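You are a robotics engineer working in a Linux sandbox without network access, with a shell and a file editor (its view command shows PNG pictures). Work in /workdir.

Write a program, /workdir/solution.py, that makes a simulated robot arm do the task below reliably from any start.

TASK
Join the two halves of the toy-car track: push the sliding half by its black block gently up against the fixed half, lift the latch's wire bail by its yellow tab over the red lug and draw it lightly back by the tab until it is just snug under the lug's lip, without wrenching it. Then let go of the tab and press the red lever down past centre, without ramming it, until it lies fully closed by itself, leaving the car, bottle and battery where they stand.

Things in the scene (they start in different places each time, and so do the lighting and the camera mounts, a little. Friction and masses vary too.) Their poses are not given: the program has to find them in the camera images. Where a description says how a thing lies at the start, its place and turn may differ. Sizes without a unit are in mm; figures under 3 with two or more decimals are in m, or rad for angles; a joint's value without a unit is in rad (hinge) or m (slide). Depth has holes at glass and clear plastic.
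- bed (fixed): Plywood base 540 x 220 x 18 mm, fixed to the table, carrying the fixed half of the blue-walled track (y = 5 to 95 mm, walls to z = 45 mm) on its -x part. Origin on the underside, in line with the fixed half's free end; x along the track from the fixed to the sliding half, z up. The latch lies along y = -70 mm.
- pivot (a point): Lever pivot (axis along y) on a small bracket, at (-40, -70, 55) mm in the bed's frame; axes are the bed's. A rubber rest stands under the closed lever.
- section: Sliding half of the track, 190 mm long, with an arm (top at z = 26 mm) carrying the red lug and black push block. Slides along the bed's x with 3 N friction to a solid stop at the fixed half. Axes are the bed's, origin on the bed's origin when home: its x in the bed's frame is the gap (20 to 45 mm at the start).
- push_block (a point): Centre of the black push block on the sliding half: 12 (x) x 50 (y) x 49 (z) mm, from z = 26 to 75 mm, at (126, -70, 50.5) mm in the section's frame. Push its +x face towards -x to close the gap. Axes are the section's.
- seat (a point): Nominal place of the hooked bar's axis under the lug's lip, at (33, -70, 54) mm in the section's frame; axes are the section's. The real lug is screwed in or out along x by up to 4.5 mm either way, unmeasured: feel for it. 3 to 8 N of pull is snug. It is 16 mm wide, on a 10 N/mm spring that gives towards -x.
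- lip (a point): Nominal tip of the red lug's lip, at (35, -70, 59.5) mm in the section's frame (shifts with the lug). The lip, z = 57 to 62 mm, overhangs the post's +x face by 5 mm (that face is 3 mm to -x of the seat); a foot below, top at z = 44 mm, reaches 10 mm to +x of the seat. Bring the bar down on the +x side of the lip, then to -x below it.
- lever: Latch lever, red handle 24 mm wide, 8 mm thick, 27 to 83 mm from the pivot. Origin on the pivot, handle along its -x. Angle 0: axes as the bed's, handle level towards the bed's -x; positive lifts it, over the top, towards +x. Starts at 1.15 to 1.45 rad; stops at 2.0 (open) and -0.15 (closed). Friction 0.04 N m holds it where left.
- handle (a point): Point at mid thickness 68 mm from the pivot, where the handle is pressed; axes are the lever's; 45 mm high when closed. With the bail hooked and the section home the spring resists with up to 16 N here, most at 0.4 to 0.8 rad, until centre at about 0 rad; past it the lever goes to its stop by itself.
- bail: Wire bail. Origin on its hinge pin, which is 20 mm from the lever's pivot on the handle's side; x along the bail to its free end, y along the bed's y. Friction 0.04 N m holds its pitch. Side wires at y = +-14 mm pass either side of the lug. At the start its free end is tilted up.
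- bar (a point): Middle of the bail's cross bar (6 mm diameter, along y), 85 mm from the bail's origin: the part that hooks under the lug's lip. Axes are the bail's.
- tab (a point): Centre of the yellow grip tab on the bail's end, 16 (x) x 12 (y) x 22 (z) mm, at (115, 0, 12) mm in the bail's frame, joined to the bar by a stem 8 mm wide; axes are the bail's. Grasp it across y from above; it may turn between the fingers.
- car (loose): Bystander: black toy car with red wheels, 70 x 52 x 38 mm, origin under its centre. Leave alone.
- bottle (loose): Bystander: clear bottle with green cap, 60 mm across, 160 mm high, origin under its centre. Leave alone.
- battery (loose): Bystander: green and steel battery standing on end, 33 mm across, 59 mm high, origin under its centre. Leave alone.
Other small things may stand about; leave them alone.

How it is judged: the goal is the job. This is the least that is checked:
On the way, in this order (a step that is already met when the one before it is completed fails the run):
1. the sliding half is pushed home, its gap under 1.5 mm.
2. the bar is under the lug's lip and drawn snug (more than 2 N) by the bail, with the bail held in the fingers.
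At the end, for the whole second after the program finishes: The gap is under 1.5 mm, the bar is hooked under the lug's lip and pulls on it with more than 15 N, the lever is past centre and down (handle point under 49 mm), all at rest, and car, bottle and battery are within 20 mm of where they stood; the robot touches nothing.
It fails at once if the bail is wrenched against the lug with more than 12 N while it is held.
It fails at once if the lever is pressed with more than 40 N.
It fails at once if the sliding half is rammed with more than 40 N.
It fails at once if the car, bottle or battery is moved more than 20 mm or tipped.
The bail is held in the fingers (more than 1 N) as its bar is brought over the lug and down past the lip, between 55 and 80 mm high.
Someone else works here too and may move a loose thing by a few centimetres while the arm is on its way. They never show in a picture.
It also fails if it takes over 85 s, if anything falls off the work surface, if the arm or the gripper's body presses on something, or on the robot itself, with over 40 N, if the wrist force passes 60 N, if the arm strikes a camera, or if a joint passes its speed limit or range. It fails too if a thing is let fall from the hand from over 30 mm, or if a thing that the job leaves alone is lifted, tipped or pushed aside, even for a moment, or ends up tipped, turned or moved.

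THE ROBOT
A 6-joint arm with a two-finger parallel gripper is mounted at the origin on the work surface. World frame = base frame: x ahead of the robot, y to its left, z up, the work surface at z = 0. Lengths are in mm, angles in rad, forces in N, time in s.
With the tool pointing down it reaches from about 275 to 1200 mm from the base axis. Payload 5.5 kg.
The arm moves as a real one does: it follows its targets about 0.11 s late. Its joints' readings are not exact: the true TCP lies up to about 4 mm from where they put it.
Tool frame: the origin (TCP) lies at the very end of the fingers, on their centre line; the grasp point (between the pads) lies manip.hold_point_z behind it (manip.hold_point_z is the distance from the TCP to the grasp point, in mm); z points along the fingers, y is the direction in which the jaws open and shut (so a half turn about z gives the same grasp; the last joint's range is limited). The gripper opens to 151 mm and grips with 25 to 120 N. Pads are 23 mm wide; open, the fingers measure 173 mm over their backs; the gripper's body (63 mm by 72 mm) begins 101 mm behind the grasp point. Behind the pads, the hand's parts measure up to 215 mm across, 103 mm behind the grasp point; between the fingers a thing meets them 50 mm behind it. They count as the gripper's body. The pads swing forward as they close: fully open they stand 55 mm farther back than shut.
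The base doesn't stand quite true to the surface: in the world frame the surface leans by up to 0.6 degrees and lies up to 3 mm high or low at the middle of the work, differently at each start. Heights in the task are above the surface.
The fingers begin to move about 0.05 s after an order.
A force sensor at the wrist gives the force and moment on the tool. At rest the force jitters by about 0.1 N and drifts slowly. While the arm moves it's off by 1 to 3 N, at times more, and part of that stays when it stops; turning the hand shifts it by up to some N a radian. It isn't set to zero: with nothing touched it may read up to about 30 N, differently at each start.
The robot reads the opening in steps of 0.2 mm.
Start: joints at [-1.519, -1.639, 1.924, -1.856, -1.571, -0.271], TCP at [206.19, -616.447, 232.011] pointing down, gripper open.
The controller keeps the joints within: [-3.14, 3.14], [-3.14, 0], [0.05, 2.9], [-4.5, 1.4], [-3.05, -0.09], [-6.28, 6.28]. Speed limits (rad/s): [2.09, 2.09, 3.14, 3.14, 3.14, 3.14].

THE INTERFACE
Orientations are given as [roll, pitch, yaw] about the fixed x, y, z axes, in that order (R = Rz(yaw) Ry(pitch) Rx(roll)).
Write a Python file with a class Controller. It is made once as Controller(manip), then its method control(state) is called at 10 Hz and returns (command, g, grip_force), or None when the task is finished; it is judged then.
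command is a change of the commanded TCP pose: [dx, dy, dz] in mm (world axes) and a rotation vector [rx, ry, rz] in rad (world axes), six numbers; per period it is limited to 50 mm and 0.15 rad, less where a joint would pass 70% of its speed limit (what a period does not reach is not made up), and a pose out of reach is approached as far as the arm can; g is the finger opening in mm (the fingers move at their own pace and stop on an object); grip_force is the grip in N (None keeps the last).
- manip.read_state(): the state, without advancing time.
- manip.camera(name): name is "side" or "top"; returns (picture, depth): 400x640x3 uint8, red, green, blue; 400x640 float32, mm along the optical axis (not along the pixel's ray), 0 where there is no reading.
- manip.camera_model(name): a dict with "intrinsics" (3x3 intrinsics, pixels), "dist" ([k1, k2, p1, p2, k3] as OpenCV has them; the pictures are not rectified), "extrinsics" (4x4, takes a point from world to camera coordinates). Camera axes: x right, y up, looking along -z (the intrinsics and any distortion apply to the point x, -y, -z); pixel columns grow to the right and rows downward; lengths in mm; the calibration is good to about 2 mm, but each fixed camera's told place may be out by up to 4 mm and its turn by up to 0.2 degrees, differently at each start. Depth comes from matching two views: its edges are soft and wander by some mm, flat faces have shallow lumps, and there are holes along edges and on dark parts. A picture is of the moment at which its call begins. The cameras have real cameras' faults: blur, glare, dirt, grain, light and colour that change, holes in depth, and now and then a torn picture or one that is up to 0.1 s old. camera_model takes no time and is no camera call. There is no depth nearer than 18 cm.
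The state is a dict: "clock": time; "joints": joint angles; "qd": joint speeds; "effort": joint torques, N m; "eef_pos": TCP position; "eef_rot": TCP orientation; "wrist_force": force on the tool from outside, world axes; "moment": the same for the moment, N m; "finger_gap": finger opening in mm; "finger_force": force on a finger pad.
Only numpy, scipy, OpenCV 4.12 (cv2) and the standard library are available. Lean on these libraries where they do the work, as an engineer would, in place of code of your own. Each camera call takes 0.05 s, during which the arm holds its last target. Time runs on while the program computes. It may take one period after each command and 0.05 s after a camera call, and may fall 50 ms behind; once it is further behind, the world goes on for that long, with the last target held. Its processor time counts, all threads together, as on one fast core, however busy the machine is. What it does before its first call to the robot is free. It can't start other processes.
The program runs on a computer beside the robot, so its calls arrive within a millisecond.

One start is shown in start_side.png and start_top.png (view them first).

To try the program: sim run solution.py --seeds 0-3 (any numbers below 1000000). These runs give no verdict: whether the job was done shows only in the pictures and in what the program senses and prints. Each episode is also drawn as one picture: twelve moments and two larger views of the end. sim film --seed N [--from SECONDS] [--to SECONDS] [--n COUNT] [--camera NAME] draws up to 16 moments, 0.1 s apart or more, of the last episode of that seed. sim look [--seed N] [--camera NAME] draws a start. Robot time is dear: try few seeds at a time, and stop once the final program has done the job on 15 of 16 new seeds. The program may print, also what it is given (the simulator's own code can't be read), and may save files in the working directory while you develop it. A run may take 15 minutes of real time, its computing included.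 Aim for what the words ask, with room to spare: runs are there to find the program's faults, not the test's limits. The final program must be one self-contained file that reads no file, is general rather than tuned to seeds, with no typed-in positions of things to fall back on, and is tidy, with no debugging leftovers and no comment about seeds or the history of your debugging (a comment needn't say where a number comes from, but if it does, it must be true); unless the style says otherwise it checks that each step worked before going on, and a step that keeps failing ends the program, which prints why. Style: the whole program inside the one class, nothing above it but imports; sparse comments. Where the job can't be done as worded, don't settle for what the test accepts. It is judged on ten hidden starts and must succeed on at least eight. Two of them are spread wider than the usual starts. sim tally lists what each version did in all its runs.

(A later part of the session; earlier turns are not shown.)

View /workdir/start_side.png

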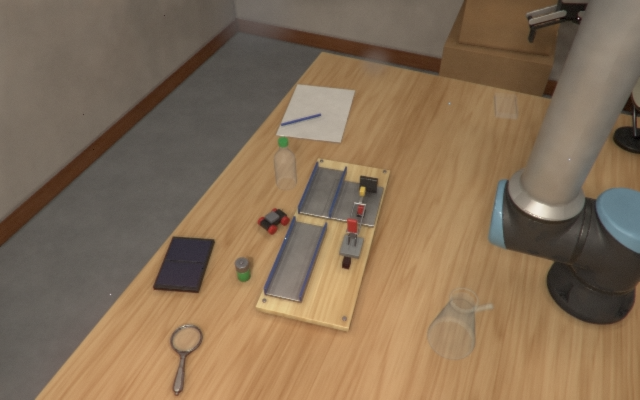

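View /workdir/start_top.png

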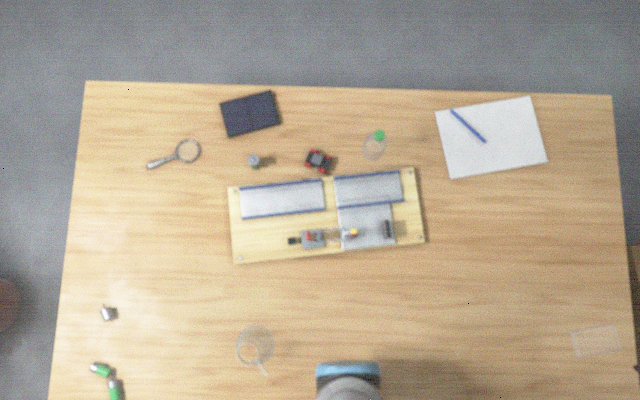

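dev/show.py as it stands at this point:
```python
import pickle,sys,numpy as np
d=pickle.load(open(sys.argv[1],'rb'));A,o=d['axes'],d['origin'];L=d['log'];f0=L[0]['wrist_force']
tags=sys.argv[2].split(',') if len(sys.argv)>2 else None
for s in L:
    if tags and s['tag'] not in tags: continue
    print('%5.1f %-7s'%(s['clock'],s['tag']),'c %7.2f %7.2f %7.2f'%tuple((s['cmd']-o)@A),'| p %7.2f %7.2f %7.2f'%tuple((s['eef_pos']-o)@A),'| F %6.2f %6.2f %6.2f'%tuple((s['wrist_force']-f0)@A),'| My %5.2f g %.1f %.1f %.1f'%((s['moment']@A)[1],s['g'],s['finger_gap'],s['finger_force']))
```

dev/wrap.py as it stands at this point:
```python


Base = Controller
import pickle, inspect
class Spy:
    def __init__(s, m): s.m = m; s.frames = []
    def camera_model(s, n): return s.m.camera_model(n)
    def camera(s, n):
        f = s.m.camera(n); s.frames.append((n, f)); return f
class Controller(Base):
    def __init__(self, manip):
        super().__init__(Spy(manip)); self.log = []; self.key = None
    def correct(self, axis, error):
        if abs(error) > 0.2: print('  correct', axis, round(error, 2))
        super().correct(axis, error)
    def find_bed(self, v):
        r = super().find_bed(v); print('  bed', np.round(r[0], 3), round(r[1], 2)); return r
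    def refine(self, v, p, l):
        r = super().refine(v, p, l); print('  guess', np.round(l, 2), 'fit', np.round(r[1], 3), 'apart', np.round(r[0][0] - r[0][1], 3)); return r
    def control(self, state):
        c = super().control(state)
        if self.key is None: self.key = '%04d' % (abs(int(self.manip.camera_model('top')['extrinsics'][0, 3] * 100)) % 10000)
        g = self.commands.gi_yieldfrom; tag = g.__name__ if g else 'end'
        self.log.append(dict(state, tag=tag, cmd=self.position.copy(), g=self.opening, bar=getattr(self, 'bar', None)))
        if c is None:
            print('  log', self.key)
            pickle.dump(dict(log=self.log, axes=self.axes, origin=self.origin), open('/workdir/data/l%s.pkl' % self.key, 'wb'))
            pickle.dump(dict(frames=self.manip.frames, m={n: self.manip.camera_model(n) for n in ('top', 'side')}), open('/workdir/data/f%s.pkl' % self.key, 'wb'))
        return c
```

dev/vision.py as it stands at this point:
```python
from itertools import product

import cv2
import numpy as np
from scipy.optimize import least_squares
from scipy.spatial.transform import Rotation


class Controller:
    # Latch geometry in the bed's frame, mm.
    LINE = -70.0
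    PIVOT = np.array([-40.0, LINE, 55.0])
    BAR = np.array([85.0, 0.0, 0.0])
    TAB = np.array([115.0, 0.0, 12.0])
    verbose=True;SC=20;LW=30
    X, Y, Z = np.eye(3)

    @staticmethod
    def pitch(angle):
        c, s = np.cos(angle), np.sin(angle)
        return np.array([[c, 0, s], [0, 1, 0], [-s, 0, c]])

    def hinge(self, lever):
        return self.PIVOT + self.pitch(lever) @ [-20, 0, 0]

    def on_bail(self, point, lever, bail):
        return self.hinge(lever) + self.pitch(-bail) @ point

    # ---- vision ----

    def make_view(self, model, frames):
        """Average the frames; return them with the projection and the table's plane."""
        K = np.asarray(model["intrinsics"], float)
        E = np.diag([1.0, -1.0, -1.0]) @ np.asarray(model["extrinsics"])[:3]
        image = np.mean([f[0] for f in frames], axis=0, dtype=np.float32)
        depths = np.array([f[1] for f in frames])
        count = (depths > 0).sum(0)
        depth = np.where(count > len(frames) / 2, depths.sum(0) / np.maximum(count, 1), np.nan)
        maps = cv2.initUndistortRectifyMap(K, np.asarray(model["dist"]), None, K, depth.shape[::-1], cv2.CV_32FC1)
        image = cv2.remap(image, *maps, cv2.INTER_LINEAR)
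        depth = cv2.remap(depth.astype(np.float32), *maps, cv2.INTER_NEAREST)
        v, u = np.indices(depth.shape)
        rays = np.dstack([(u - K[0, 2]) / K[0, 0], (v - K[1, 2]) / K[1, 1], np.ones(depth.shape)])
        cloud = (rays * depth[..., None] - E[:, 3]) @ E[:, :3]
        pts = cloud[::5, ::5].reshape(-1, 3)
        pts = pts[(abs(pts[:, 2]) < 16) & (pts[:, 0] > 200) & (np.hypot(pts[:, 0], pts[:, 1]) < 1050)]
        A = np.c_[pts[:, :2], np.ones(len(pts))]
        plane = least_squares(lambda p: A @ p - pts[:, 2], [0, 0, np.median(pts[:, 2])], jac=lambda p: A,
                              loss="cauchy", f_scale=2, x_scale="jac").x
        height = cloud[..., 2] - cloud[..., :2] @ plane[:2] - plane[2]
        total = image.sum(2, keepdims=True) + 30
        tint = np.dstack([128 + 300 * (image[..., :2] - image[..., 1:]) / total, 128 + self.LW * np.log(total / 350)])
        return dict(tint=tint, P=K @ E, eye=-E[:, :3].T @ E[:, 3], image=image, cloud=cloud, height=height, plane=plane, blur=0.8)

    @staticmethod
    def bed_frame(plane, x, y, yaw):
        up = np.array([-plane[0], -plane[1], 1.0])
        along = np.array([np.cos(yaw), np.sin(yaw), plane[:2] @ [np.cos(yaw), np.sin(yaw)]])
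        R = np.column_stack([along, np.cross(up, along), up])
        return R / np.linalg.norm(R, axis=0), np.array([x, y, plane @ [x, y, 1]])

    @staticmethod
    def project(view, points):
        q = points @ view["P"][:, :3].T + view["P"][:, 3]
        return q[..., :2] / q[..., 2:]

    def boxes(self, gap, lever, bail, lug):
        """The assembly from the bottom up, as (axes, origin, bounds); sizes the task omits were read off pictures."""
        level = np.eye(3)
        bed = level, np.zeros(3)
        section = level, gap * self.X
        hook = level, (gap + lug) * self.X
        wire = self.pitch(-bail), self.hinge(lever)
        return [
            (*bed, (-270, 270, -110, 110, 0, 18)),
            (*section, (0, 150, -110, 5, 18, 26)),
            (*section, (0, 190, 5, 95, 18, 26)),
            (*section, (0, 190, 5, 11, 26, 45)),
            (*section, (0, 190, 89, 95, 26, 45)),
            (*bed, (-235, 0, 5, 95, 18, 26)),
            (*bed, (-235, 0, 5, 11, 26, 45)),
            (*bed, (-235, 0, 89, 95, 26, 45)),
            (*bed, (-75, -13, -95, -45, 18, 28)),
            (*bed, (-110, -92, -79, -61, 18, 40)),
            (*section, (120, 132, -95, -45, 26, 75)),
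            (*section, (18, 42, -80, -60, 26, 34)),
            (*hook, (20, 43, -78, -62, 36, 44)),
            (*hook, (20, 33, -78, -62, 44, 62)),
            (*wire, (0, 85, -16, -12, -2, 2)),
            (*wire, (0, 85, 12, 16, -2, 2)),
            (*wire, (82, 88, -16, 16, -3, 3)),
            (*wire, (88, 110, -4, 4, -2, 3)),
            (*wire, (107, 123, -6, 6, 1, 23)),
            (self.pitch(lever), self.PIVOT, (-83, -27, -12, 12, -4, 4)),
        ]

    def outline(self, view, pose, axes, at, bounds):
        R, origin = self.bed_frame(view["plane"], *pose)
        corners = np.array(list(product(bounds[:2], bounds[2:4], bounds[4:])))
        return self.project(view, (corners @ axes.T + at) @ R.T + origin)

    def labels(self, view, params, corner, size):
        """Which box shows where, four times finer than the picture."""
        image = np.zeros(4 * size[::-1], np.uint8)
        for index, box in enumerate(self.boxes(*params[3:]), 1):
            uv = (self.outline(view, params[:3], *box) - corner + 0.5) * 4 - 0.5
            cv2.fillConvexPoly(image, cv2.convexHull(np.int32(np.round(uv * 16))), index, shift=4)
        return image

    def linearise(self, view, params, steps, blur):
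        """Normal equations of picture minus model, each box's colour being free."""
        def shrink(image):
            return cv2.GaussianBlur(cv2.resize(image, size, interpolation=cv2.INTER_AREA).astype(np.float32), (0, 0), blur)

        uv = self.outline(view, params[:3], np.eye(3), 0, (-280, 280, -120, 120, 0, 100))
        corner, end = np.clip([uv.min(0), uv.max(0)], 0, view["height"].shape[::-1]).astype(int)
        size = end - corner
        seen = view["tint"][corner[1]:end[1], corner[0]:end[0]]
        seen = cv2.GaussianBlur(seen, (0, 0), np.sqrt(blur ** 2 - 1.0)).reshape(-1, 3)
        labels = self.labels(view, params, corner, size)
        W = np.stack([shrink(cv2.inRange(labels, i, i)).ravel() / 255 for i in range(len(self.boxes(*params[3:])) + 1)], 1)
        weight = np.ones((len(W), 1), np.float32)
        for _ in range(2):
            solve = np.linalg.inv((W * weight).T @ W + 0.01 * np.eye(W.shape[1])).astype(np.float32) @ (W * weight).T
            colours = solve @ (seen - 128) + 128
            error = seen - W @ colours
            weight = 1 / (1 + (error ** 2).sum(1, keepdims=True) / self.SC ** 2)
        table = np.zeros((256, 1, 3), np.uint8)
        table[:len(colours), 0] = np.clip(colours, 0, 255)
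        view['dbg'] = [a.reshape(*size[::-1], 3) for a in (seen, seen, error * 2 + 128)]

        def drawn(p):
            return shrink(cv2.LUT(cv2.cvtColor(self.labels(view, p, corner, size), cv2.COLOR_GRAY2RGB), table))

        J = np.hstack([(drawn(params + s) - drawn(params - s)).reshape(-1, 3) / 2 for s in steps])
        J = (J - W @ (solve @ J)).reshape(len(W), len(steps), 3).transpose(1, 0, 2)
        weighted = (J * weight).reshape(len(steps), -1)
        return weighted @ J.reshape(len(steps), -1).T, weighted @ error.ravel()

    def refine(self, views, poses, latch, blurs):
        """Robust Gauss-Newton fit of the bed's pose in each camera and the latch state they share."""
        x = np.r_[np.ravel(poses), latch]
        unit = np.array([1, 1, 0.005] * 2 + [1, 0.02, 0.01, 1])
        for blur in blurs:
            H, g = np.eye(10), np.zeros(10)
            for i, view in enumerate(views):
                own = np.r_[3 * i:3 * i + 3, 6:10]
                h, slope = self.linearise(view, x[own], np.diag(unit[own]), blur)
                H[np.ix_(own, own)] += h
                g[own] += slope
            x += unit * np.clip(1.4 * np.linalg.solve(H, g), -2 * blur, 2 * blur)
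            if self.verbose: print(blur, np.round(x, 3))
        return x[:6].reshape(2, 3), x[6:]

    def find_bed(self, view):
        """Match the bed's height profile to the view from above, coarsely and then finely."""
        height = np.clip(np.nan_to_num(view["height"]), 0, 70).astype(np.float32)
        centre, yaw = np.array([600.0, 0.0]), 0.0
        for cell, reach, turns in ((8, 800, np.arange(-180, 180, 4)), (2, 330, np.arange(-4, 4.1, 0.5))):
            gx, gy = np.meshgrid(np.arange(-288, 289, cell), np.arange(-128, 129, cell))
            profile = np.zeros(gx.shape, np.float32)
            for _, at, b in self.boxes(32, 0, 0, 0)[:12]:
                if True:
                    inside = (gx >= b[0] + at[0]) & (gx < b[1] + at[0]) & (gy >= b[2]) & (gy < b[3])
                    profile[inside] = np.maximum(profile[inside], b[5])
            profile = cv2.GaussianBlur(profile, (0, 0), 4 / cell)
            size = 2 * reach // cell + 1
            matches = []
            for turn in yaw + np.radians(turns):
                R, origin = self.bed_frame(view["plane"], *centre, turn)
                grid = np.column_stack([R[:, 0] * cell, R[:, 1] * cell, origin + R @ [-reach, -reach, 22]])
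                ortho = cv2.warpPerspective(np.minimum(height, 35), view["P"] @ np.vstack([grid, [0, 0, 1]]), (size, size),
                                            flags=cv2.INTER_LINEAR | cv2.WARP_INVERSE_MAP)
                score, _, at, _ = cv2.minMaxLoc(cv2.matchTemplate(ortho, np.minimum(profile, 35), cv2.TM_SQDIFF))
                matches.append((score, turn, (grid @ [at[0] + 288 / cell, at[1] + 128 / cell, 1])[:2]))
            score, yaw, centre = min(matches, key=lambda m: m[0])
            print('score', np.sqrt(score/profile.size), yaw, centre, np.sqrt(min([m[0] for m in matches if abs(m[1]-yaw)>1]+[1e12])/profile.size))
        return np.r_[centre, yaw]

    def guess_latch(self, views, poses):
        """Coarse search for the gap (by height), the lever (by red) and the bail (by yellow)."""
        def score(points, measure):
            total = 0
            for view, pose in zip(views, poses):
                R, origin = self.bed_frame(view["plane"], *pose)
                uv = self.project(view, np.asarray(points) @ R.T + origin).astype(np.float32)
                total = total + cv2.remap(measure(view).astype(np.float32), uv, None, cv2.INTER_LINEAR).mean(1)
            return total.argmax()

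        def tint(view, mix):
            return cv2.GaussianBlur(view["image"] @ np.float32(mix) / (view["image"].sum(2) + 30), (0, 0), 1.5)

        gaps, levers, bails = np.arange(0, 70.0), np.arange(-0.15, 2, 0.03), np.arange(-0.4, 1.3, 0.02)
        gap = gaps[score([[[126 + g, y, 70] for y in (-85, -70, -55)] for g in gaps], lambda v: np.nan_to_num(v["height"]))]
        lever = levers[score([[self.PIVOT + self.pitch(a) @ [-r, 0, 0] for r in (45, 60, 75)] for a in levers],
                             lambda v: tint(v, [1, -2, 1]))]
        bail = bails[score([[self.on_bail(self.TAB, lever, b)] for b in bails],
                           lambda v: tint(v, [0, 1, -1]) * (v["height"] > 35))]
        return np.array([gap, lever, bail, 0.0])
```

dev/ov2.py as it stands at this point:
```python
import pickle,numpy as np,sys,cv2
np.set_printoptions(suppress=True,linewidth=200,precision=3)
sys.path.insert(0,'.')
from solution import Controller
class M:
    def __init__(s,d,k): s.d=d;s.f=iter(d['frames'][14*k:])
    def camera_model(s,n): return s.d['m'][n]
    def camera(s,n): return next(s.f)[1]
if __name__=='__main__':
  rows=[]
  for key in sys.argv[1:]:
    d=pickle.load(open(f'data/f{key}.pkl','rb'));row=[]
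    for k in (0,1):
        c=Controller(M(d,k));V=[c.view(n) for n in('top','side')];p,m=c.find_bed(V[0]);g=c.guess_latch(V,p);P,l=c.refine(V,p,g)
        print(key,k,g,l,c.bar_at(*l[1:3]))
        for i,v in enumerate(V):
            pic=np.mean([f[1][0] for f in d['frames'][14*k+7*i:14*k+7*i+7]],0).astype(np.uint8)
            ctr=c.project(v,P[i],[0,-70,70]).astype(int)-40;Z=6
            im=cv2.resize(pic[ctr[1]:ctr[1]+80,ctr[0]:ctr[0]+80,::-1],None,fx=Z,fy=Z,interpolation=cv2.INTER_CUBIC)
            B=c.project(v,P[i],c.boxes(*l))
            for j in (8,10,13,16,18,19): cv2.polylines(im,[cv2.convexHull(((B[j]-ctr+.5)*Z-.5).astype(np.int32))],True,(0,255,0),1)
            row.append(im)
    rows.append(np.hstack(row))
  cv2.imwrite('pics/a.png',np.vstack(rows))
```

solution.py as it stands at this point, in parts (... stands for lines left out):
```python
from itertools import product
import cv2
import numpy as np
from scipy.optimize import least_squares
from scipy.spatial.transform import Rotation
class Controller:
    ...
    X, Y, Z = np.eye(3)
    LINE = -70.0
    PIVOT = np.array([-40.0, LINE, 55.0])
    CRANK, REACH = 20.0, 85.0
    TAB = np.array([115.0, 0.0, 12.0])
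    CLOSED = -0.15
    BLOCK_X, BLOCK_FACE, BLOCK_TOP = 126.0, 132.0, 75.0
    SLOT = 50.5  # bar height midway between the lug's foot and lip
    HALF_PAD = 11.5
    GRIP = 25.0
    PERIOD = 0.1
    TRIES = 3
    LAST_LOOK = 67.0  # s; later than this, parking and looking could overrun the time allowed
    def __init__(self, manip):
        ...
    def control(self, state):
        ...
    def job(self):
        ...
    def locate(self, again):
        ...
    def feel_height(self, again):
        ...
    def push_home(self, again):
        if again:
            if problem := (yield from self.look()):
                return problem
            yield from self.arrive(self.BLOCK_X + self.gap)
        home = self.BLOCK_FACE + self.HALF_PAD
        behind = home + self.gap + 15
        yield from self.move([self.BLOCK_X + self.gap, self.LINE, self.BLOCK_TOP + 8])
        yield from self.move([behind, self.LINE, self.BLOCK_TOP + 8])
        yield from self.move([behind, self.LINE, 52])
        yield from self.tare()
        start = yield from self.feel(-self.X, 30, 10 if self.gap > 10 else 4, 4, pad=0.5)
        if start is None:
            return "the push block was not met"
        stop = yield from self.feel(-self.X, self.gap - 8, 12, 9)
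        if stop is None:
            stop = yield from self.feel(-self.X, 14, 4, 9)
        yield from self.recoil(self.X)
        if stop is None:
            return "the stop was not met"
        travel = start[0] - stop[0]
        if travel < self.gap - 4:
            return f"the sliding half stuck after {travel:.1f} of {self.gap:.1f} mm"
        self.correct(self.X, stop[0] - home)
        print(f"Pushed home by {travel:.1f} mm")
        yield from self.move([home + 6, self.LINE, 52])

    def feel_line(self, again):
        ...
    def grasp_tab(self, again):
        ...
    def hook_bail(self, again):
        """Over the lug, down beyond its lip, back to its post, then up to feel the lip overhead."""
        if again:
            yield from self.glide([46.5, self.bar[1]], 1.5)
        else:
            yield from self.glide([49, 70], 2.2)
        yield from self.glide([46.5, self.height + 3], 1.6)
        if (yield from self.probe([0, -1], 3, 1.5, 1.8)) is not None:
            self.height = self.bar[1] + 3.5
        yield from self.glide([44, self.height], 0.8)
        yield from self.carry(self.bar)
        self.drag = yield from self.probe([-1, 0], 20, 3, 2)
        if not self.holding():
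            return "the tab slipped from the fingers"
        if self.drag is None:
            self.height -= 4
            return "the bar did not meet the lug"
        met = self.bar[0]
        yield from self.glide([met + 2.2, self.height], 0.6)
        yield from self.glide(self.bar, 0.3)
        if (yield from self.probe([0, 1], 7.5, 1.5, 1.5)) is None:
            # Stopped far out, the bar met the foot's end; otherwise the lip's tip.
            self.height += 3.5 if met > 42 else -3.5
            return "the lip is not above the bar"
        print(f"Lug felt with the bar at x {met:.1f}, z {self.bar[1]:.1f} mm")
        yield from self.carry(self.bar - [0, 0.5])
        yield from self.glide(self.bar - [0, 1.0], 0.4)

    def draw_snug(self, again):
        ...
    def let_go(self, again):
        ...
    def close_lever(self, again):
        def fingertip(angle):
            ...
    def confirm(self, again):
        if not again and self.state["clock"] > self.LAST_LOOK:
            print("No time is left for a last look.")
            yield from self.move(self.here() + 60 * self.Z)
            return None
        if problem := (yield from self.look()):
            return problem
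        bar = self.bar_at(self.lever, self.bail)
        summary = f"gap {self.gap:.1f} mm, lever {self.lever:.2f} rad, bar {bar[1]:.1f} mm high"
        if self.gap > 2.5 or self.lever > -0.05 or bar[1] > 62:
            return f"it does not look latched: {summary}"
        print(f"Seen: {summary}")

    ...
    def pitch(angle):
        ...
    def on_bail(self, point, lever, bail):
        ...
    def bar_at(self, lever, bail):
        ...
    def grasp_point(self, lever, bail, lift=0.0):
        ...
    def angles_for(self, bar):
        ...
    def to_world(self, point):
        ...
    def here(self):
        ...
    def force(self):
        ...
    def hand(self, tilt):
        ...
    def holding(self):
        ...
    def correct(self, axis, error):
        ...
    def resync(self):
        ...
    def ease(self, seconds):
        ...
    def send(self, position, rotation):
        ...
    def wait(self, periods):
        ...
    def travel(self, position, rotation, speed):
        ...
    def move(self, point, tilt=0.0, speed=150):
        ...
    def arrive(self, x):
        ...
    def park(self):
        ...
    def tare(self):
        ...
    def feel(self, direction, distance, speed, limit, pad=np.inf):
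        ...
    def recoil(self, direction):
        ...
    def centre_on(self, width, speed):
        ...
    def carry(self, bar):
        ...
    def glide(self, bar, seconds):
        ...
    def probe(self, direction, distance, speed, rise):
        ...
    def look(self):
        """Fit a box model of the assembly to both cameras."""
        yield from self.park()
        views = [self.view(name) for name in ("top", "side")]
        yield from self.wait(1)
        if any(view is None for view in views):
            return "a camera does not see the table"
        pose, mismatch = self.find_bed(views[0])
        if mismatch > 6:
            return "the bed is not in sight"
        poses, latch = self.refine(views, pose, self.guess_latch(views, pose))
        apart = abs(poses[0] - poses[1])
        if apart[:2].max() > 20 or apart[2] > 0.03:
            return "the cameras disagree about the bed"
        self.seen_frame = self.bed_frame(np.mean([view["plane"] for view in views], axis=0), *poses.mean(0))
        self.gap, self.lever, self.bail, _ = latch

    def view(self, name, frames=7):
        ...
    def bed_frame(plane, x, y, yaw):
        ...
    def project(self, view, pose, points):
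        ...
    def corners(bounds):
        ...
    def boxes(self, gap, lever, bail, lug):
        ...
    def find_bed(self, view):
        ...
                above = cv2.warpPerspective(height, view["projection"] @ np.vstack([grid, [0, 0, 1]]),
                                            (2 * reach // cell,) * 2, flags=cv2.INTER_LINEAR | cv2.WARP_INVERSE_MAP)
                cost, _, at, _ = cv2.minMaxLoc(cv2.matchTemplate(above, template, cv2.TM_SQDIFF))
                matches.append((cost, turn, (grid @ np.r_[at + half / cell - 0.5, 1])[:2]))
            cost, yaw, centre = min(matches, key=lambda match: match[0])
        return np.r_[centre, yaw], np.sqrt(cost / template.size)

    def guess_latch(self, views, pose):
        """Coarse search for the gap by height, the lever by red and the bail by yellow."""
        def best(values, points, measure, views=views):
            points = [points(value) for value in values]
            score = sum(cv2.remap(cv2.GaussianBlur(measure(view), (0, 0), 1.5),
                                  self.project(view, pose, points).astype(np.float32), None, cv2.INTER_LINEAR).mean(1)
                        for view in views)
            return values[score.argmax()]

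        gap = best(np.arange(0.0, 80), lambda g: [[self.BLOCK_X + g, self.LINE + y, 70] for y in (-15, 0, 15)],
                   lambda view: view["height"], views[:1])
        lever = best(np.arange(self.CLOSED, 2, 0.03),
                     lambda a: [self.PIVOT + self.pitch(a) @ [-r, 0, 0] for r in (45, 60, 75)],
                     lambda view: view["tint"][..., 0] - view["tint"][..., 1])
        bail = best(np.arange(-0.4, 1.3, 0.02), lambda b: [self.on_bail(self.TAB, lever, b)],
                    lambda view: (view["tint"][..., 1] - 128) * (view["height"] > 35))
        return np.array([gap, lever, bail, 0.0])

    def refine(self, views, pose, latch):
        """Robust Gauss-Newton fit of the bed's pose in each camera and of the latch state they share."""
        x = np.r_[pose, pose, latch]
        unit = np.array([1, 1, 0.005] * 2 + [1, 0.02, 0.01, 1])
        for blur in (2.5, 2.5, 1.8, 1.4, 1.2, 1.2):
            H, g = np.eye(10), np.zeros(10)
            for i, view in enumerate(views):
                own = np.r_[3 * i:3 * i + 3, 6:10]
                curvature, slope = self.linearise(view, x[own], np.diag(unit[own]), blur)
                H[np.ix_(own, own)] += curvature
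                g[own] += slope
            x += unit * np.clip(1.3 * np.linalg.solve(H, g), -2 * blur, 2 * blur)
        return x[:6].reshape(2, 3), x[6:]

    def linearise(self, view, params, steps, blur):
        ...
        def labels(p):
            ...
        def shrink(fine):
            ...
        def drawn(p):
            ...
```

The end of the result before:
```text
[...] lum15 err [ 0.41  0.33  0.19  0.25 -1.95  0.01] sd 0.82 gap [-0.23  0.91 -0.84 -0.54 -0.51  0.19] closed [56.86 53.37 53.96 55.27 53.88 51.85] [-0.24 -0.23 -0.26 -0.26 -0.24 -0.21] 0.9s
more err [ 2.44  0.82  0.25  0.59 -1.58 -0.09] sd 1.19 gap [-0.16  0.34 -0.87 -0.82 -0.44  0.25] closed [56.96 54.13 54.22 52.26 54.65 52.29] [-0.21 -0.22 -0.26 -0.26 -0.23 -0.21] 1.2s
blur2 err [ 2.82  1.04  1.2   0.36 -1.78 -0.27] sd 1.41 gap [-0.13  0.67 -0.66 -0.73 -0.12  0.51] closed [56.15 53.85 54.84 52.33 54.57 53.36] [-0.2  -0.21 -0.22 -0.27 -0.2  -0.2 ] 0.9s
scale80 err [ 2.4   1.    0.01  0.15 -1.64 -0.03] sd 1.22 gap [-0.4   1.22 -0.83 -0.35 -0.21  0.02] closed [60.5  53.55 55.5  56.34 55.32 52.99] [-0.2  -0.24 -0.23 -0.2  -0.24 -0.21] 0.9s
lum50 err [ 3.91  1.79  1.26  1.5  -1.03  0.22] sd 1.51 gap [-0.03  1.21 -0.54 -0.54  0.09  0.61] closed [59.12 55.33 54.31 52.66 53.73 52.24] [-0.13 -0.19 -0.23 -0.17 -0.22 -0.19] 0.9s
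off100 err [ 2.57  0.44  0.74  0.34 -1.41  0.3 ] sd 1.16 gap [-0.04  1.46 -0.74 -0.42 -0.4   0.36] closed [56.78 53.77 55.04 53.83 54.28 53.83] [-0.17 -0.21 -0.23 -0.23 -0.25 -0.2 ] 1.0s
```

```bash
cd /workdir; sed -i 's/30 \* np.log/15 * np.log/' solution.py; sed -i '/data\/f%s/d' dev/wrap.py; sed -i 's/f = s.m.camera(n); s.frames.append((n, f)); return f/return s.m.camera(n)/' dev/wrap.py
mk(){ cat solution.py dev/wrap.py > dev/$1.py; cat >> dev/$1.py; }
mk inj_high <<'E'
    def locate(self, again):
        r = yield from super().locate(again); self.bail -= 0.06; return r
E
mk inj_low <<'E'
    def locate(self, again):
        r = yield from super().locate(again); self.bail += 0.06; return r
E
mk inj_grasp <<'E'
    def locate(self, again):
        r = yield from super().locate(again); self.bail += 0.3; return r
E
sim run dev/inj_high.py --seeds 115 > /tmp/1; sim run dev/inj_low.py --seeds 106 > /tmp/2; sim run dev/inj_grasp.py --seeds 117 > /tmp/3; cat /tmp/1 /tmp/2 /tmp/3
```

```text
seed 115: ran (66.91 s, 1.31 s of it while the program computed)
  peaks (forces smoothed over 0.04 s; joint_speed as a share of its limit): {'wrist_N': 15.29, 'joint_speed': 0.46}
  printed:
      bed [530.401 145.39   -1.37 ] 3.69
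      guess [39.    1.32  0.4   0.  ] fit [41.228  1.317  0.296  2.867] apart [-1.981  8.259 -0.   ]
    Seen: gap 41.2 mm, lever 1.32 rad, bail 0.30 rad
      correct [0. 0. 1.] 1.25
      correct [1. 0. 0.] -0.39
    Pushed home by 40.9 mm
      correct [0. 1. 0.] -1.89
    Lug felt with the bar at x 35.9, z 51.2 mm
    Snug at 5.1 N
    Lever closed with at most 11.2 N
      bed [529.838 149.172  -1.37 ] 4.28
      guess [1.   0.3  0.04 0.  ] fit [ 0.429 -0.124  0.081  2.976] apart [-2.009e+00  8.899e+00 -1.000e-03]
    Seen: gap 0.4 mm, lever -0.12 rad, bar 59.4 mm high
    Track joined and latched.
      log 9146
seed 115 drawn, picture: /workdir/pics/film_14_115.png
1 run
seed 106: ran (74.78 s, 0.48 s of it while the program computed)
  peaks (forces smoothed over 0.04 s; joint_speed as a share of its limit): {'wrist_N': 14.71, 'joint_speed': 0.3}
  printed:
      bed [ 506.868 -136.678   -1.597] 3.46
      guess [26.    1.29  0.36  0.  ] fit [29.267  1.312  0.305 -1.016] apart [-3.776e+00 -2.443e+00 -1.000e-03]
    Seen: gap 29.3 mm, lever 1.31 rad, bail 0.31 rad
      correct [0. 0. 1.] -5.57
      correct [1. 0. 0.] 2.34
    Pushed home by 30.1 mm
      correct [0. 1. 0.] -1.89
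    hook_bail: the lip is not above the bar
    Lug felt with the bar at x 31.4, z 60.7 mm
    Snug at 4.8 N
    Lever closed with at most 7.4 N
    No time is left for a last look.
    Track joined and latched.
      log 0194
seed 106 drawn, picture: /workdir/pics/film_15_106.png
1 run
seed 117: ran (75.78 s, 1.18 s of it while the program computed)
  peaks (forces smoothed over 0.04 s; joint_speed as a share of its limit): {'wrist_N': 13.39, 'joint_speed': 0.47}
  printed:
      bed [ 655.22  -110.119   -1.667] 3.8
      guess [28.    1.17  0.44  0.  ] fit [27.983  1.163  0.365 -1.041] apart [-0.041  2.721 -0.004]
    Seen: gap 28.0 mm, lever 1.16 rad, bail 0.37 rad
      correct [0. 0. 1.] -1.41
      correct [1. 0. 0.] 6.16
    Pushed home by 28.1 mm
      correct [0. 1. 0.] 0.21
    grasp_tab: the fingers closed to -0.0 mm, not on the tab
      bed [ 655.028 -107.008   -1.667] 4.42
      guess [3.   1.23 0.4  0.  ] fit [-0.754  1.148  0.357  0.687] apart [ 0.147  3.427 -0.004]
    Lug felt with the bar at x 29.9, z 52.3 mm
    Snug at 4.7 N
    Lever closed with at most 6.6 N
    No time is left for a last look.
    Track joined and latched.
      log 9535
seed 117 drawn, picture: /workdir/pics/film_16_117.png
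1 run
```

```bash
cd /workdir; python3 dev/show.py data/l9146.pkl hook_bail,draw_snug | cut -c1-96 | tail -75;  python3 dev/show.py data/l9146.pkl close_lever | cut -c1-96 | tail -62 | awk 'NR%2'; python3 -c "
import cv2
a=cv2.imread('pics/film_14_115.png')[675:];cv2.imwrite('pics/a.png',cv2.resize(a[120:400,780:1100],None,fx=3.5,fy=3.5,interpolation=cv2.INTER_CUBIC))"
```

View /workdir/pics/a.png

```text
 39.6 hook_bail c   67.36  -69.83   40.95 | p   68.44  -69.66   41.03 | F   4.54  -0.16   0.05 |
 39.7 hook_bail c   67.06  -69.84   40.97 | p   68.10  -69.69   41.03 | F   4.61  -0.18   0.03 |
 39.8 hook_bail c   66.77  -69.84   40.98 | p   67.80  -69.68   41.05 | F   4.70  -0.08   0.16 |
 39.9 hook_bail c   66.47  -69.85   41.00 | p   67.53  -69.69   41.07 | F   4.37  -0.03  -0.13 |
 40.0 hook_bail c   66.18  -69.85   41.02 | p   67.21  -69.70   41.10 | F   4.38  -0.33  -0.14 |
 40.1 hook_bail c   65.89  -69.86   41.05 | p   66.93  -69.68   41.13 | F   4.28  -0.35   0.28 |
 40.2 hook_bail c   65.60  -69.86   41.07 | p   66.63  -69.69   41.15 | F   4.26  -0.05   0.18 |
 40.3 hook_bail c   65.31  -69.87   41.10 | p   66.32  -69.71   41.14 | F   4.43   0.06   0.31 |
 40.4 hook_bail c   65.02  -69.87   41.13 | p   66.06  -69.71   41.18 | F   4.78  -0.17   0.30 |
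 40.5 hook_bail c   64.73  -69.87   41.16 | p   65.79  -69.68   41.22 | F   5.27   0.16  -0.55 |
 40.6 hook_bail c   64.44  -69.87   41.19 | p   65.56  -69.73   41.22 | F   6.03   0.16  -0.74 |
 40.7 hook_bail c   64.58  -69.87   41.17 | p   65.38  -69.69   41.27 | F   7.02   0.36  -2.01 |
 40.8 hook_bail c   64.97  -69.87   41.13 | p   65.19  -69.69   41.29 | F   7.44   0.13  -2.30 |
 40.9 hook_bail c   65.50  -69.87   41.08 | p   65.27  -69.72   41.27 | F   6.09   0.58  -2.05 |
 41.0 hook_bail c   66.03  -69.86   41.03 | p   65.37  -69.71   41.21 | F   2.17   0.97  -1.40 |
 41.1 hook_bail c   66.43  -69.84   41.01 | p   65.40  -69.85   41.05 | F  -2.09   1.90  -1.07 |
 41.2 hook_bail c   66.57  -69.82   41.00 | p   65.62  -69.85   40.99 | F  -4.19   2.03  -0.59 |
 41.3 hook_bail c   66.57  -69.80   41.00 | p   65.95  -69.85   40.95 | F  -4.02   1.61   0.10 |
 41.4 hook_bail c   66.57  -69.79   41.00 | p   66.11  -69.85   40.93 | F  -4.12   1.49   0.27 |
 41.5 hook_bail c   66.57  -69.78   41.00 | p   66.16  -69.83   40.94 | F  -4.11   1.35   0.06 |
 41.6 hook_bail c   66.59  -69.77   41.20 | p   66.16  -69.83   40.91 | F  -4.05   1.21  -0.02 |
 41.7 hook_bail c   66.61  -69.76   41.41 | p   66.14  -69.86   40.93 | F  -3.91   1.08  -0.06 |
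 41.8 hook_bail c   66.63  -69.75   41.61 | p   66.19  -69.82   41.12 | F  -3.51   0.82   0.28 |
 41.9 hook_bail c   66.65  -69.74   41.82 | p   66.27  -69.82   41.32 | F  -3.05   1.06  -0.13 |
 42.0 hook_bail c   66.66  -69.73   42.02 | p   66.30  -69.84   41.50 | F  -2.45   1.07  -1.15 |
 42.1 hook_bail c   66.60  -69.72   41.34 | p   66.36  -69.79   41.70 | F  -2.28   1.24  -1.72 |
 42.2 hook_bail c   66.58  -69.70   41.14 | p   66.40  -69.79   41.76 | F  -1.88   1.43  -1.11 |
 42.3 hook_bail c   66.54  -69.70   40.65 | p   66.35  -69.77   41.39 | F  -2.55   0.67   0.51 |
 42.4 hook_bail c   66.50  -69.70   40.17 | p   66.30  -69.74   41.07 | F  -2.85   0.38   0.71 |
 42.5 hook_bail c   66.48  -69.69   39.97 | p   66.22  -69.75   40.62 | F  -2.89   0.62   0.53 |
 42.6 draw_snug c   66.33  -69.69   39.98 | p   66.16  -69.75   40.19 | F  -2.81   0.45   0.08 |
 42.7 draw_snug c   66.19  -69.69   39.99 | p   66.16  -69.75   39.96 | F  -2.62   0.66   0.51 |
 42.8 draw_snug c   66.04  -69.68   40.00 | p   66.06  -69.72   39.95 | F  -1.81   0.49   0.19 |
 42.9 draw_snug c   65.89  -69.68   40.01 | p   66.04  -69.72   39.94 | F  -0.77   0.34  -0.02 |
 43.0 draw_snug c   65.75  -69.68   40.02 | p   66.02  -69.67   39.99 | F   0.60   0.21   0.07 |
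 43.1 draw_snug c   65.60  -69.69   40.03 | p   65.98  -69.64   40.02 | F   1.73  -0.12   0.12 |
 43.2 draw_snug c   65.45  -69.70   40.04 | p   65.93  -69.65   40.04 | F   2.89  -0.44   0.21 |
 43.3 draw_snug c   65.31  -69.70   40.06 | p   65.91  -69.62   40.08 | F   4.00  -0.43   0.35 |
 43.4 draw_snug c   65.16  -69.72   40.07 | p   65.86  -69.58   40.15 | F   4.48  -0.67   0.33 |
 43.5 draw_snug c   65.02  -69.73   40.08 | p   65.69  -69.64   40.13 | F   4.14  -0.77   0.37 |
 43.6 draw_snug c   64.87  -69.74   40.10 | p   65.56  -69.65   40.12 | F   4.14  -0.64   0.25 |
 43.7 draw_snug c   64.73  -69.75   40.11 | p   65.40  -69.60   40.18 | F   4.24  -0.83   0.44 |
 43.8 draw_snug c   64.58  -69.76   40.13 | p   65.27  -69.64   40.19 | F   4.36  -0.38   0.42 |
 43.9 draw_snug c   64.44  -69.77   40.14 | p   65.12  -69.64   40.18 | F   4.29  -0.31   0.58 |
 44.0 draw_snug c   64.29  -69.77   40.16 | p   64.99  -69.64   40.21 | F   4.39  -0.42   0.65 |
 44.1 draw_snug c   64.15  -69.78   40.18 | p   64.84  -69.64   40.23 | F   4.17  -0.39   0.53 |
 44.2 draw_snug c   64.00  -69.79   40.19 | p   64.70  -69.64   40.25 | F   4.07  -0.38   0.64 |
 44.3 draw_snug c   63.86  -69.80   40.21 | p   64.57  -69.64   40.29 | F   4.01  -0.40   0.27 |
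 44.4 draw_snug c   63.72  -69.80   40.23 | p   64.40  -69.65   40.30 | F   4.18   0.01   0.45 |
 44.5 draw_snug c   63.57  -69.80   40.25 | p   64.25  -69.66   40.30 | F   4.34   0.10   0.45 |
 44.6 draw_snug c   63.43  -69.81   40.27 | p   64.09  -69.67   40.34 | F   4.20  -0.01   0.44 |
 44.7 draw_snug c   63.29  -69.81   40.29 | p   63.97  -69.65   40.35 | F   4.20   0.00   0.73 |
 44.8 draw_snug c   63.14  -69.81   40.31 | p   63.84  -69.67   40.36 | F   4.12  -0.08   0.48 |
 44.9 draw_snug c   63.00  -69.82   40.33 | p   63.67  -69.66   40.40 | F   3.97  -0.05   0.52 |
 45.0 draw_snug c   62.86  -69.82   40.35 | p   63.54  -69.67   40.42 | F   4.11  -0.21   0.74 |
 45.1 draw_snug c   62.72  -69.83   40.38 | p   63.38  -69.67   40.45 | F   3.86  -0.01   0.81 |
 45.2 draw_snug c   62.57  -69.83   40.40 | p   63.25  -69.65   40.48 | F   4.11  -0.18   0.66 |
 45.3 draw_snug c   62.43  -69.83   40.43 | p   63.13  -69.64   40.52 | F   4.16  -0.03   0.65 |
 45.4 draw_snug c   62.29  -69.84   40.45 | p   62.97  -69.68   40.53 | F   4.15  -0.17   0.60 |
 45.5 draw_snug c   62.15  -69.85   40.48 | p   62.80  -69.67   40.52 | F   4.06  -0.23   0.93 |
 45.6 draw_snug c   62.01  -69.85   40.50 | p   62.65  -69.68   40.58 | F   4.34  -0.10   0.92 |
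 45.7 draw_snug c   61.87  -69.86   40.53 | p   62.57  -69.68   40.60 | F   4.90  -0.19   0.66 |
 45.8 draw_snug c   61.73  -69.86   40.56 | p   62.53  -69.65   40.67 | F   5.50  -0.24   0.95 |
 45.9 draw_snug c   61.58  -69.87   40.59 | p   62.41  -69.66   40.69 | F   6.18  -0.55   0.92 |
 46.0 draw_snug c   61.44  -69.88   40.62 | p   62.36  -69.63   40.74 | F   6.45  -0.72   0.61 |
 46.1 draw_snug c   61.30  -69.89   40.65 | p   62.28  -69.65   40.77 | F   7.37  -0.70   1.13 |
 46.2 draw_snug c   61.16  -69.91   40.68 | p   62.20  -69.62   40.85 | F   8.09  -0.88   0.94 |
 46.3 draw_snug c   61.02  -69.92   40.72 | p   62.10  -69.65   40.86 | F   8.56  -0.78   0.65 |
 46.4 draw_snug c   60.89  -69.94   40.75 | p   62.07  -69.59   40.95 | F   8.96  -0.93   1.03 |
 46.5 draw_snug c   60.89  -69.95   40.75 | p   61.98  -69.59   41.01 | F   9.64  -1.21   1.54 |
 46.6 draw_snug c   60.89  -69.97   40.75 | p   61.91  -69.60   41.02 | F   9.78  -1.12   1.06 |
 46.7 draw_snug c   60.89  -69.98   40.75 | p   61.90  -69.60   41.05 | F   9.91  -0.70   0.55 |
 46.8 draw_snug c   60.89  -69.99   40.75 | p   61.85  -69.60   41.03 | F   9.42  -0.22   0.35 |
 46.9 draw_snug c   60.89  -69.99   40.75 | p   61.88  -69.59   41.06 | F   9.61  -0.13   0.35 |
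 47.0 draw_snug c   60.89  -70.00   40.75 | p   61.86  -69.60   41.06 | F   9.71  -0.44   0.31 |
 52.1 close_lever c  -52.86  -70.00  122.87 | p  -48.15  -69.97  124.38 | F   0.07  -0.04   0.26
 52.3 close_lever c  -57.28  -70.00  121.12 | p  -52.43  -69.94  122.98 | F   3.18  -0.32   1.64
 52.5 close_lever c  -61.58  -70.00  119.07 | p  -56.73  -69.89  121.31 | F   3.91  -0.69   2.21
 52.7 close_lever c  -65.74  -70.00  116.75 | p  -60.94  -69.82  119.39 | F   5.51  -2.02   3.08
 52.9 close_lever c  -69.73  -70.00  114.16 | p  -65.01  -69.79  117.09 | F   5.97  -2.24   5.05
 53.1 close_lever c  -73.54  -70.00  111.32 | p  -69.03  -69.76  114.59 | F   6.24  -2.63   6.28
 53.3 close_lever c  -77.16  -70.00  108.22 | p  -72.82  -69.68  111.85 | F   5.85  -2.92   7.41
 53.5 close_lever c  -80.56  -70.00  104.90 | p  -76.45  -69.65  108.79 | F   5.78  -3.11   8.15
 53.7 close_lever c  -83.74  -70.00  101.36 | p  -79.90  -69.63  105.49 | F   5.10  -3.73   8.79
 53.9 close_lever c  -86.67  -70.00   97.61 | p  -83.12  -69.62  101.96 | F   5.15  -3.63   9.37
 54.1 close_lever c  -89.36  -70.00   93.68 | p  -86.13  -69.58   98.22 | F   4.69  -3.23   8.73
 54.3 close_lever c  -91.78  -70.00   89.58 | p  -88.88  -69.60   94.31 | F   3.71  -3.07   8.55
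 54.5 close_lever c  -93.92  -70.00   85.34 | p  -91.36  -69.62   90.16 | F   2.91  -3.40   7.72
 54.7 close_lever c  -95.78  -70.00   80.96 | p  -93.59  -69.63   85.88 | F   1.75  -2.51   7.02
 54.9 close_lever c  -97.34  -70.00   76.46 | p  -95.52  -69.65   81.50 | F   1.31  -1.19   6.26
 55.1 close_lever c  -98.61  -70.00   71.87 | p  -97.14  -69.73   76.91 | F   0.79  -1.00   4.82
 55.3 close_lever c  -99.57  -70.00   67.21 | p  -98.45  -69.75   72.29 | F   0.37  -0.70   3.91
 55.5 close_lever c  -99.90  -70.00   65.10 | p  -99.45  -69.82   67.78 | F   0.46   0.06   2.71
 55.7 close_lever c -100.17  -70.00   62.95 | p  -99.82  -69.88   65.27 | F   0.30   0.05   1.73
 55.9 close_lever c -100.38  -70.00   60.80 | p -100.11  -69.87   63.14 | F   0.29   0.46   1.12
 56.1 close_lever c -100.52  -70.00   58.64 | p -100.35  -69.93   60.92 | F  -0.23   0.23   0.81
 56.3 close_lever c -100.60  -70.00   56.48 | p -100.50  -70.00   58.71 | F  -0.10  -0.06   0.24
 56.5 close_lever c -100.61  -70.00   55.40 | p -100.56  -69.98   56.56 | F  -0.11   0.11   0.42
 56.7 close_lever c -100.61  -70.00   55.40 | p -100.61  -70.01   55.41 | F  -0.31  -0.03   0.23
 56.9 close_lever c -100.61  -70.00   54.80 | p -100.60  -69.98   55.33 | F  -0.40   0.16   0.21
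 57.1 close_lever c -100.61  -70.00   54.20 | p -100.60  -69.96   54.83 | F  -0.31   0.17   0.34
 57.3 close_lever c -100.61  -70.00   53.60 | p -100.64  -70.01   54.20 | F  -0.36   0.14   0.13
 57.5 close_lever c -100.61  -70.00   53.00 | p -100.62  -69.99   53.60 | F  -0.25   0.03   0.22
 57.7 close_lever c -100.61  -70.00   52.40 | p -100.61  -69.98   53.02 | F  -0.27   0.07   0.34
 57.9 close_lever c -100.61  -70.00   51.80 | p -100.60  -69.99   52.43 | F  -0.07  -0.21   0.33
 58.1 close_lever c -100.61  -70.00   51.20 | p -100.60  -70.02   51.78 | F  -0.38  -0.19   0.39
```

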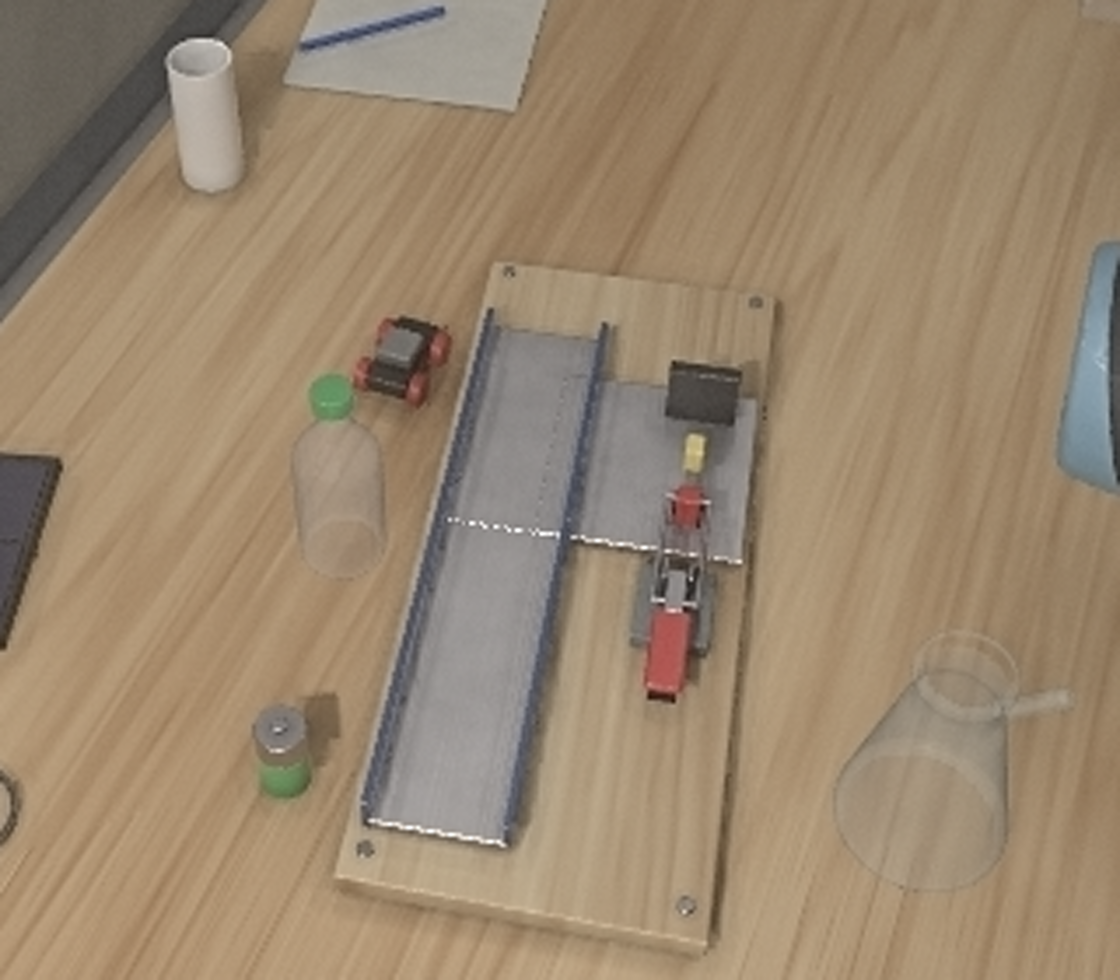

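```bash
cd /workdir; python3 - <<'E'
s=open('solution.py').read()
def rep(a,b):
    global s
    assert s.count(a)==1,(a,s.count(a))
    s=s.replace(a,b)
rep("""        yield from self.carry(self.bar - [0, 0.5])
        yield from self.glide(self.bar - [0, 1.0], 0.4)
""","""        # A lip met almost at once may have been only its corner, so keep well below it.
        drop = 1.0 if self.bar[1] > self.height + 2.5 else 3.0
        yield from self.carry(self.bar - [0, 0.5])
        yield from self.glide(self.bar - [0, drop], 0.5)
""")
rep("bar[1] > 62","bar[1] > 64")
rep("""        poses, latch = self.refine(views, pose, self.guess_latch(views, pose))
""","""        poses = np.array([pose, pose])
        for blurs in ((2.5, 2.5, 2.0), (2.0, 1.6, 1.2, 1.2)):
            poses, latch = self.refine(views, poses, self.guess_latch(views, poses), blurs)
""")
rep("def guess_latch(self, views, pose):","def guess_latch(self, views, poses):")
rep("for view in views)\n            return values","for view, pose in zip(views, poses))\n            return values")
rep("def refine(self, views, pose, latch):","def refine(self, views, poses, latch, blurs):")
rep("x = np.r_[pose, pose, latch]","x = np.r_[poses.ravel(), latch]")
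rep("for blur in (2.5, 2.5, 1.8, 1.4, 1.2, 1.2):","for blur in blurs:")
open('solution.py','w').write(s)
w=open('dev/wrap.py').read().replace("def refine(self, v, p, l):","def refine(self, v, p, l, b):").replace("refine(v, p, l);","refine(v, p, l, b);");open('dev/wrap.py','w').write(w)
E
cat > dev/ev2.py <<'E'
import pickle,numpy as np,sys,time,copy
from scipy.spatial.transform import Rotation as Ro
sys.path[:0]=['.','dev']
from ov2 import M
from solution import Controller
np.set_printoptions(suppress=True,linewidth=200,precision=2)
T={'9412':(1.352,.272,56.1,24.9),'5747':(1.195,.427,55.3,36.7),'8152':(1.202,.428,55.3,36.3),'8488':(1.188,.443,54.6,43.2),'7813':(1.154,.378,52.8,35.5),'7177':(1.168,.448,54.9,44.7)}
rng=np.random.default_rng(int(sys.argv[1]))
for key,(a,b,z,gap) in list(T.items())[int(sys.argv[1])::3]:
    d=pickle.load(open(f'data/f{key}.pkl','rb'));m0=copy.deepcopy(d['m'])
    for k in (0,1):
      out=[]
      for t in range(7):
        d['m']=copy.deepcopy(m0)
        if t:
          G=np.eye(4);G[:3,:3]=Ro.from_euler('z',rng.uniform(-.35,.35)).as_matrix()
          for n in d['m']:
            S=np.eye(4);S[:3,3]=rng.uniform(-4,4,3);d['m'][n]['extrinsics']=d['m'][n]['extrinsics']@S@G
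        c=Controller(M(d,k));c.parked=True;c.position=np.zeros(3);c.rotation=np.eye(3);g=c.look()
        try:
            while 1: next(g)
        except StopIteration as e: pr=e.value
        if pr: out.append(pr);continue
        bz=c.bar_at(c.lever,c.bail)[1]
        out.append('%.1f/%.1f/%.2f'%((bz-c.bar_at(a,b)[1]+z-54.45,c.gap-gap,c.lever-a) if k==0 else (bz,c.gap,c.lever)))
      print(key,k,*out,flush=True)
E
for i in 0 1 2; do OMP_NUM_THREADS=1 OPENBLAS_NUM_THREADS=1 python3 dev/ev2.py $i & done; wait
```

```text
9412 0 0.7/-0.2/-0.00 0.5/-0.2/-0.00 0.7/-0.2/-0.00 0.5/-0.3/-0.00 0.3/-0.4/-0.00 0.8/-0.1/-0.00 0.6/-0.4/-0.00
8152 0 -0.7/-0.7/-0.00 -0.6/-0.8/-0.00 -0.8/-0.9/-0.01 -0.6/-0.9/-0.00 -0.8/-0.7/-0.00 -0.8/-0.9/-0.01 -0.4/-0.8/-0.00
5747 0 0.3/0.5/-0.00 0.7/0.3/-0.00 0.5/0.7/0.00 0.6/0.8/0.00 0.7/0.9/0.01 0.3/0.6/0.00 0.3/0.4/-0.00
9412 1 54.2/-0.7/-0.26 56.1/-0.9/-0.26 56.7/-0.9/-0.22 56.3/-0.7/-0.25 53.9/-0.7/-0.27 56.4/-0.9/-0.23 55.4/-1.0/-0.26
8152 1 52.7/-0.2/-0.26 53.1/-0.4/-0.25 52.6/-0.4/-0.27 53.1/-0.3/-0.26 52.8/-0.3/-0.28 52.9/-0.4/-0.25 52.3/-0.5/-0.27
5747 1 53.3/-1.3/-0.24 53.4/-0.5/-0.24 53.7/-0.1/-0.23 53.6/-0.9/-0.24 53.6/-0.7/-0.24 53.7/-1.1/-0.22 53.8/-0.5/-0.23
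8488 0 0.5/-0.6/0.00 0.2/-0.6/0.00 0.4/-0.6/-0.00 0.4/-0.5/0.00 0.2/-0.5/0.00 0.4/-0.6/0.00 0.5/-0.6/0.00
7813 0 -1.9/-0.6/-0.00 -1.9/-0.6/-0.00 -1.9/-0.5/0.00 -1.9/-0.6/-0.00 -1.7/-0.6/-0.00 -1.9/-0.5/0.00 -2.1/-0.7/-0.00
7177 0 0.1/-0.1/-0.00 -0.1/0.4/0.00 -0.1/0.0/-0.00 0.1/-0.2/-0.01 -0.2/0.1/-0.00 -0.2/0.1/0.00 0.1/0.3/0.00
8488 1 51.0/0.1/-0.26 50.7/0.0/-0.27 50.2/-0.1/-0.27 51.3/0.1/-0.27 50.7/0.1/-0.29 50.4/0.1/-0.27 50.4/0.1/-0.26
7813 1 53.8/-1.2/-0.23 53.6/-1.2/-0.23 53.6/-1.2/-0.24 53.0/-1.2/-0.23 53.6/-1.3/-0.24 52.6/-1.4/-0.24 52.5/-1.4/-0.25
7177 1 51.6/-0.8/-0.20 51.6/-0.6/-0.21 51.7/-0.5/-0.21 51.7/-0.4/-0.20 52.3/-0.3/-0.21 50.9/-1.0/-0.20 51.4/-0.5/-0.22
```

```bash
cd /workdir; sed -i 's/self.feel(-self.X, 14, 4, 9)/self.feel(-self.X, 25, 4, 9)/; s/if mismatch > 6:/if mismatch > 7:/' solution.py; awk 'length>120' solution.py; sim run solution.py --seeds 2001-2004
```

```text
        maps = cv2.initUndistortRectifyMap(K, np.asarray(model["dist"], float), None, K, depth.shape[::-1], cv2.CV_32FC1)
seed 2001: ran (67.0 s, 1.4 s of it while the program computed)
  peaks (forces smoothed over 0.04 s; joint_speed as a share of its limit): {'wrist_N': 15.46, 'joint_speed': 0.4}
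  printed:
    Seen: gap 41.5 mm, lever 1.27 rad, bail 0.29 rad
    Pushed home by 40.9 mm
    Lug felt with the bar at x 31.1, z 53.5 mm
    Snug at 5.1 N
    Lever closed with at most 7.5 N
    Seen: gap 0.1 mm, lever -0.20 rad, bar 54.7 mm high
    Track joined and latched.
seed 2002: ran (67.97 s, 1.77 s of it while the program computed)
  peaks (forces smoothed over 0.04 s; joint_speed as a share of its limit): {'wrist_N': 10.82, 'joint_speed': 0.4}
  printed:
    Seen: gap 23.5 mm, lever 1.20 rad, bail 0.36 rad
    Pushed home by 23.3 mm
    Lug felt with the bar at x 27.5, z 53.9 mm
    Snug at 4.0 N
    Lever closed with at most 3.3 N
    Seen: gap -0.7 mm, lever -0.27 rad, bar 53.5 mm high
    Track joined and latched.
seed 2003: ran (67.3 s, 1.6 s of it while the program computed)
  peaks (forces smoothed over 0.04 s; joint_speed as a share of its limit): {'wrist_N': 18.81, 'joint_speed': 0.55}
  printed:
    Seen: gap 28.0 mm, lever 1.41 rad, bail 0.13 rad
    Pushed home by 27.9 mm
    Lug felt with the bar at x 34.4, z 54.2 mm
    Snug at 4.8 N
    Lever closed with at most 11.2 N
    Seen: gap 0.2 mm, lever -0.22 rad, bar 52.3 mm high
    Track joined and latched.
seed 2004: ran (67.57 s, 1.47 s of it while the program computed)
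  peaks (forces smoothed over 0.04 s; joint_speed as a share of its limit): {'wrist_N': 16.7, 'joint_speed': 0.36}
  printed:
    Seen: gap 41.4 mm, lever 1.29 rad, bail 0.27 rad
    Pushed home by 41.9 mm
    Lug felt with the bar at x 34.1, z 53.9 mm
    Snug at 4.8 N
    Lever closed with at most 11.7 N
    Seen: gap -0.6 mm, lever -0.22 rad, bar 53.3 mm high
    Track joined and latched.
seed 2001 drawn, picture: /workdir/pics/film_20_2001.png
seed 2002 drawn, picture: /workdir/pics/film_20_2002.png
seed 2003 drawn, picture: /workdir/pics/film_20_2003.png
seed 2004 drawn, picture: /workdir/pics/film_20_2004.png
4 run
```

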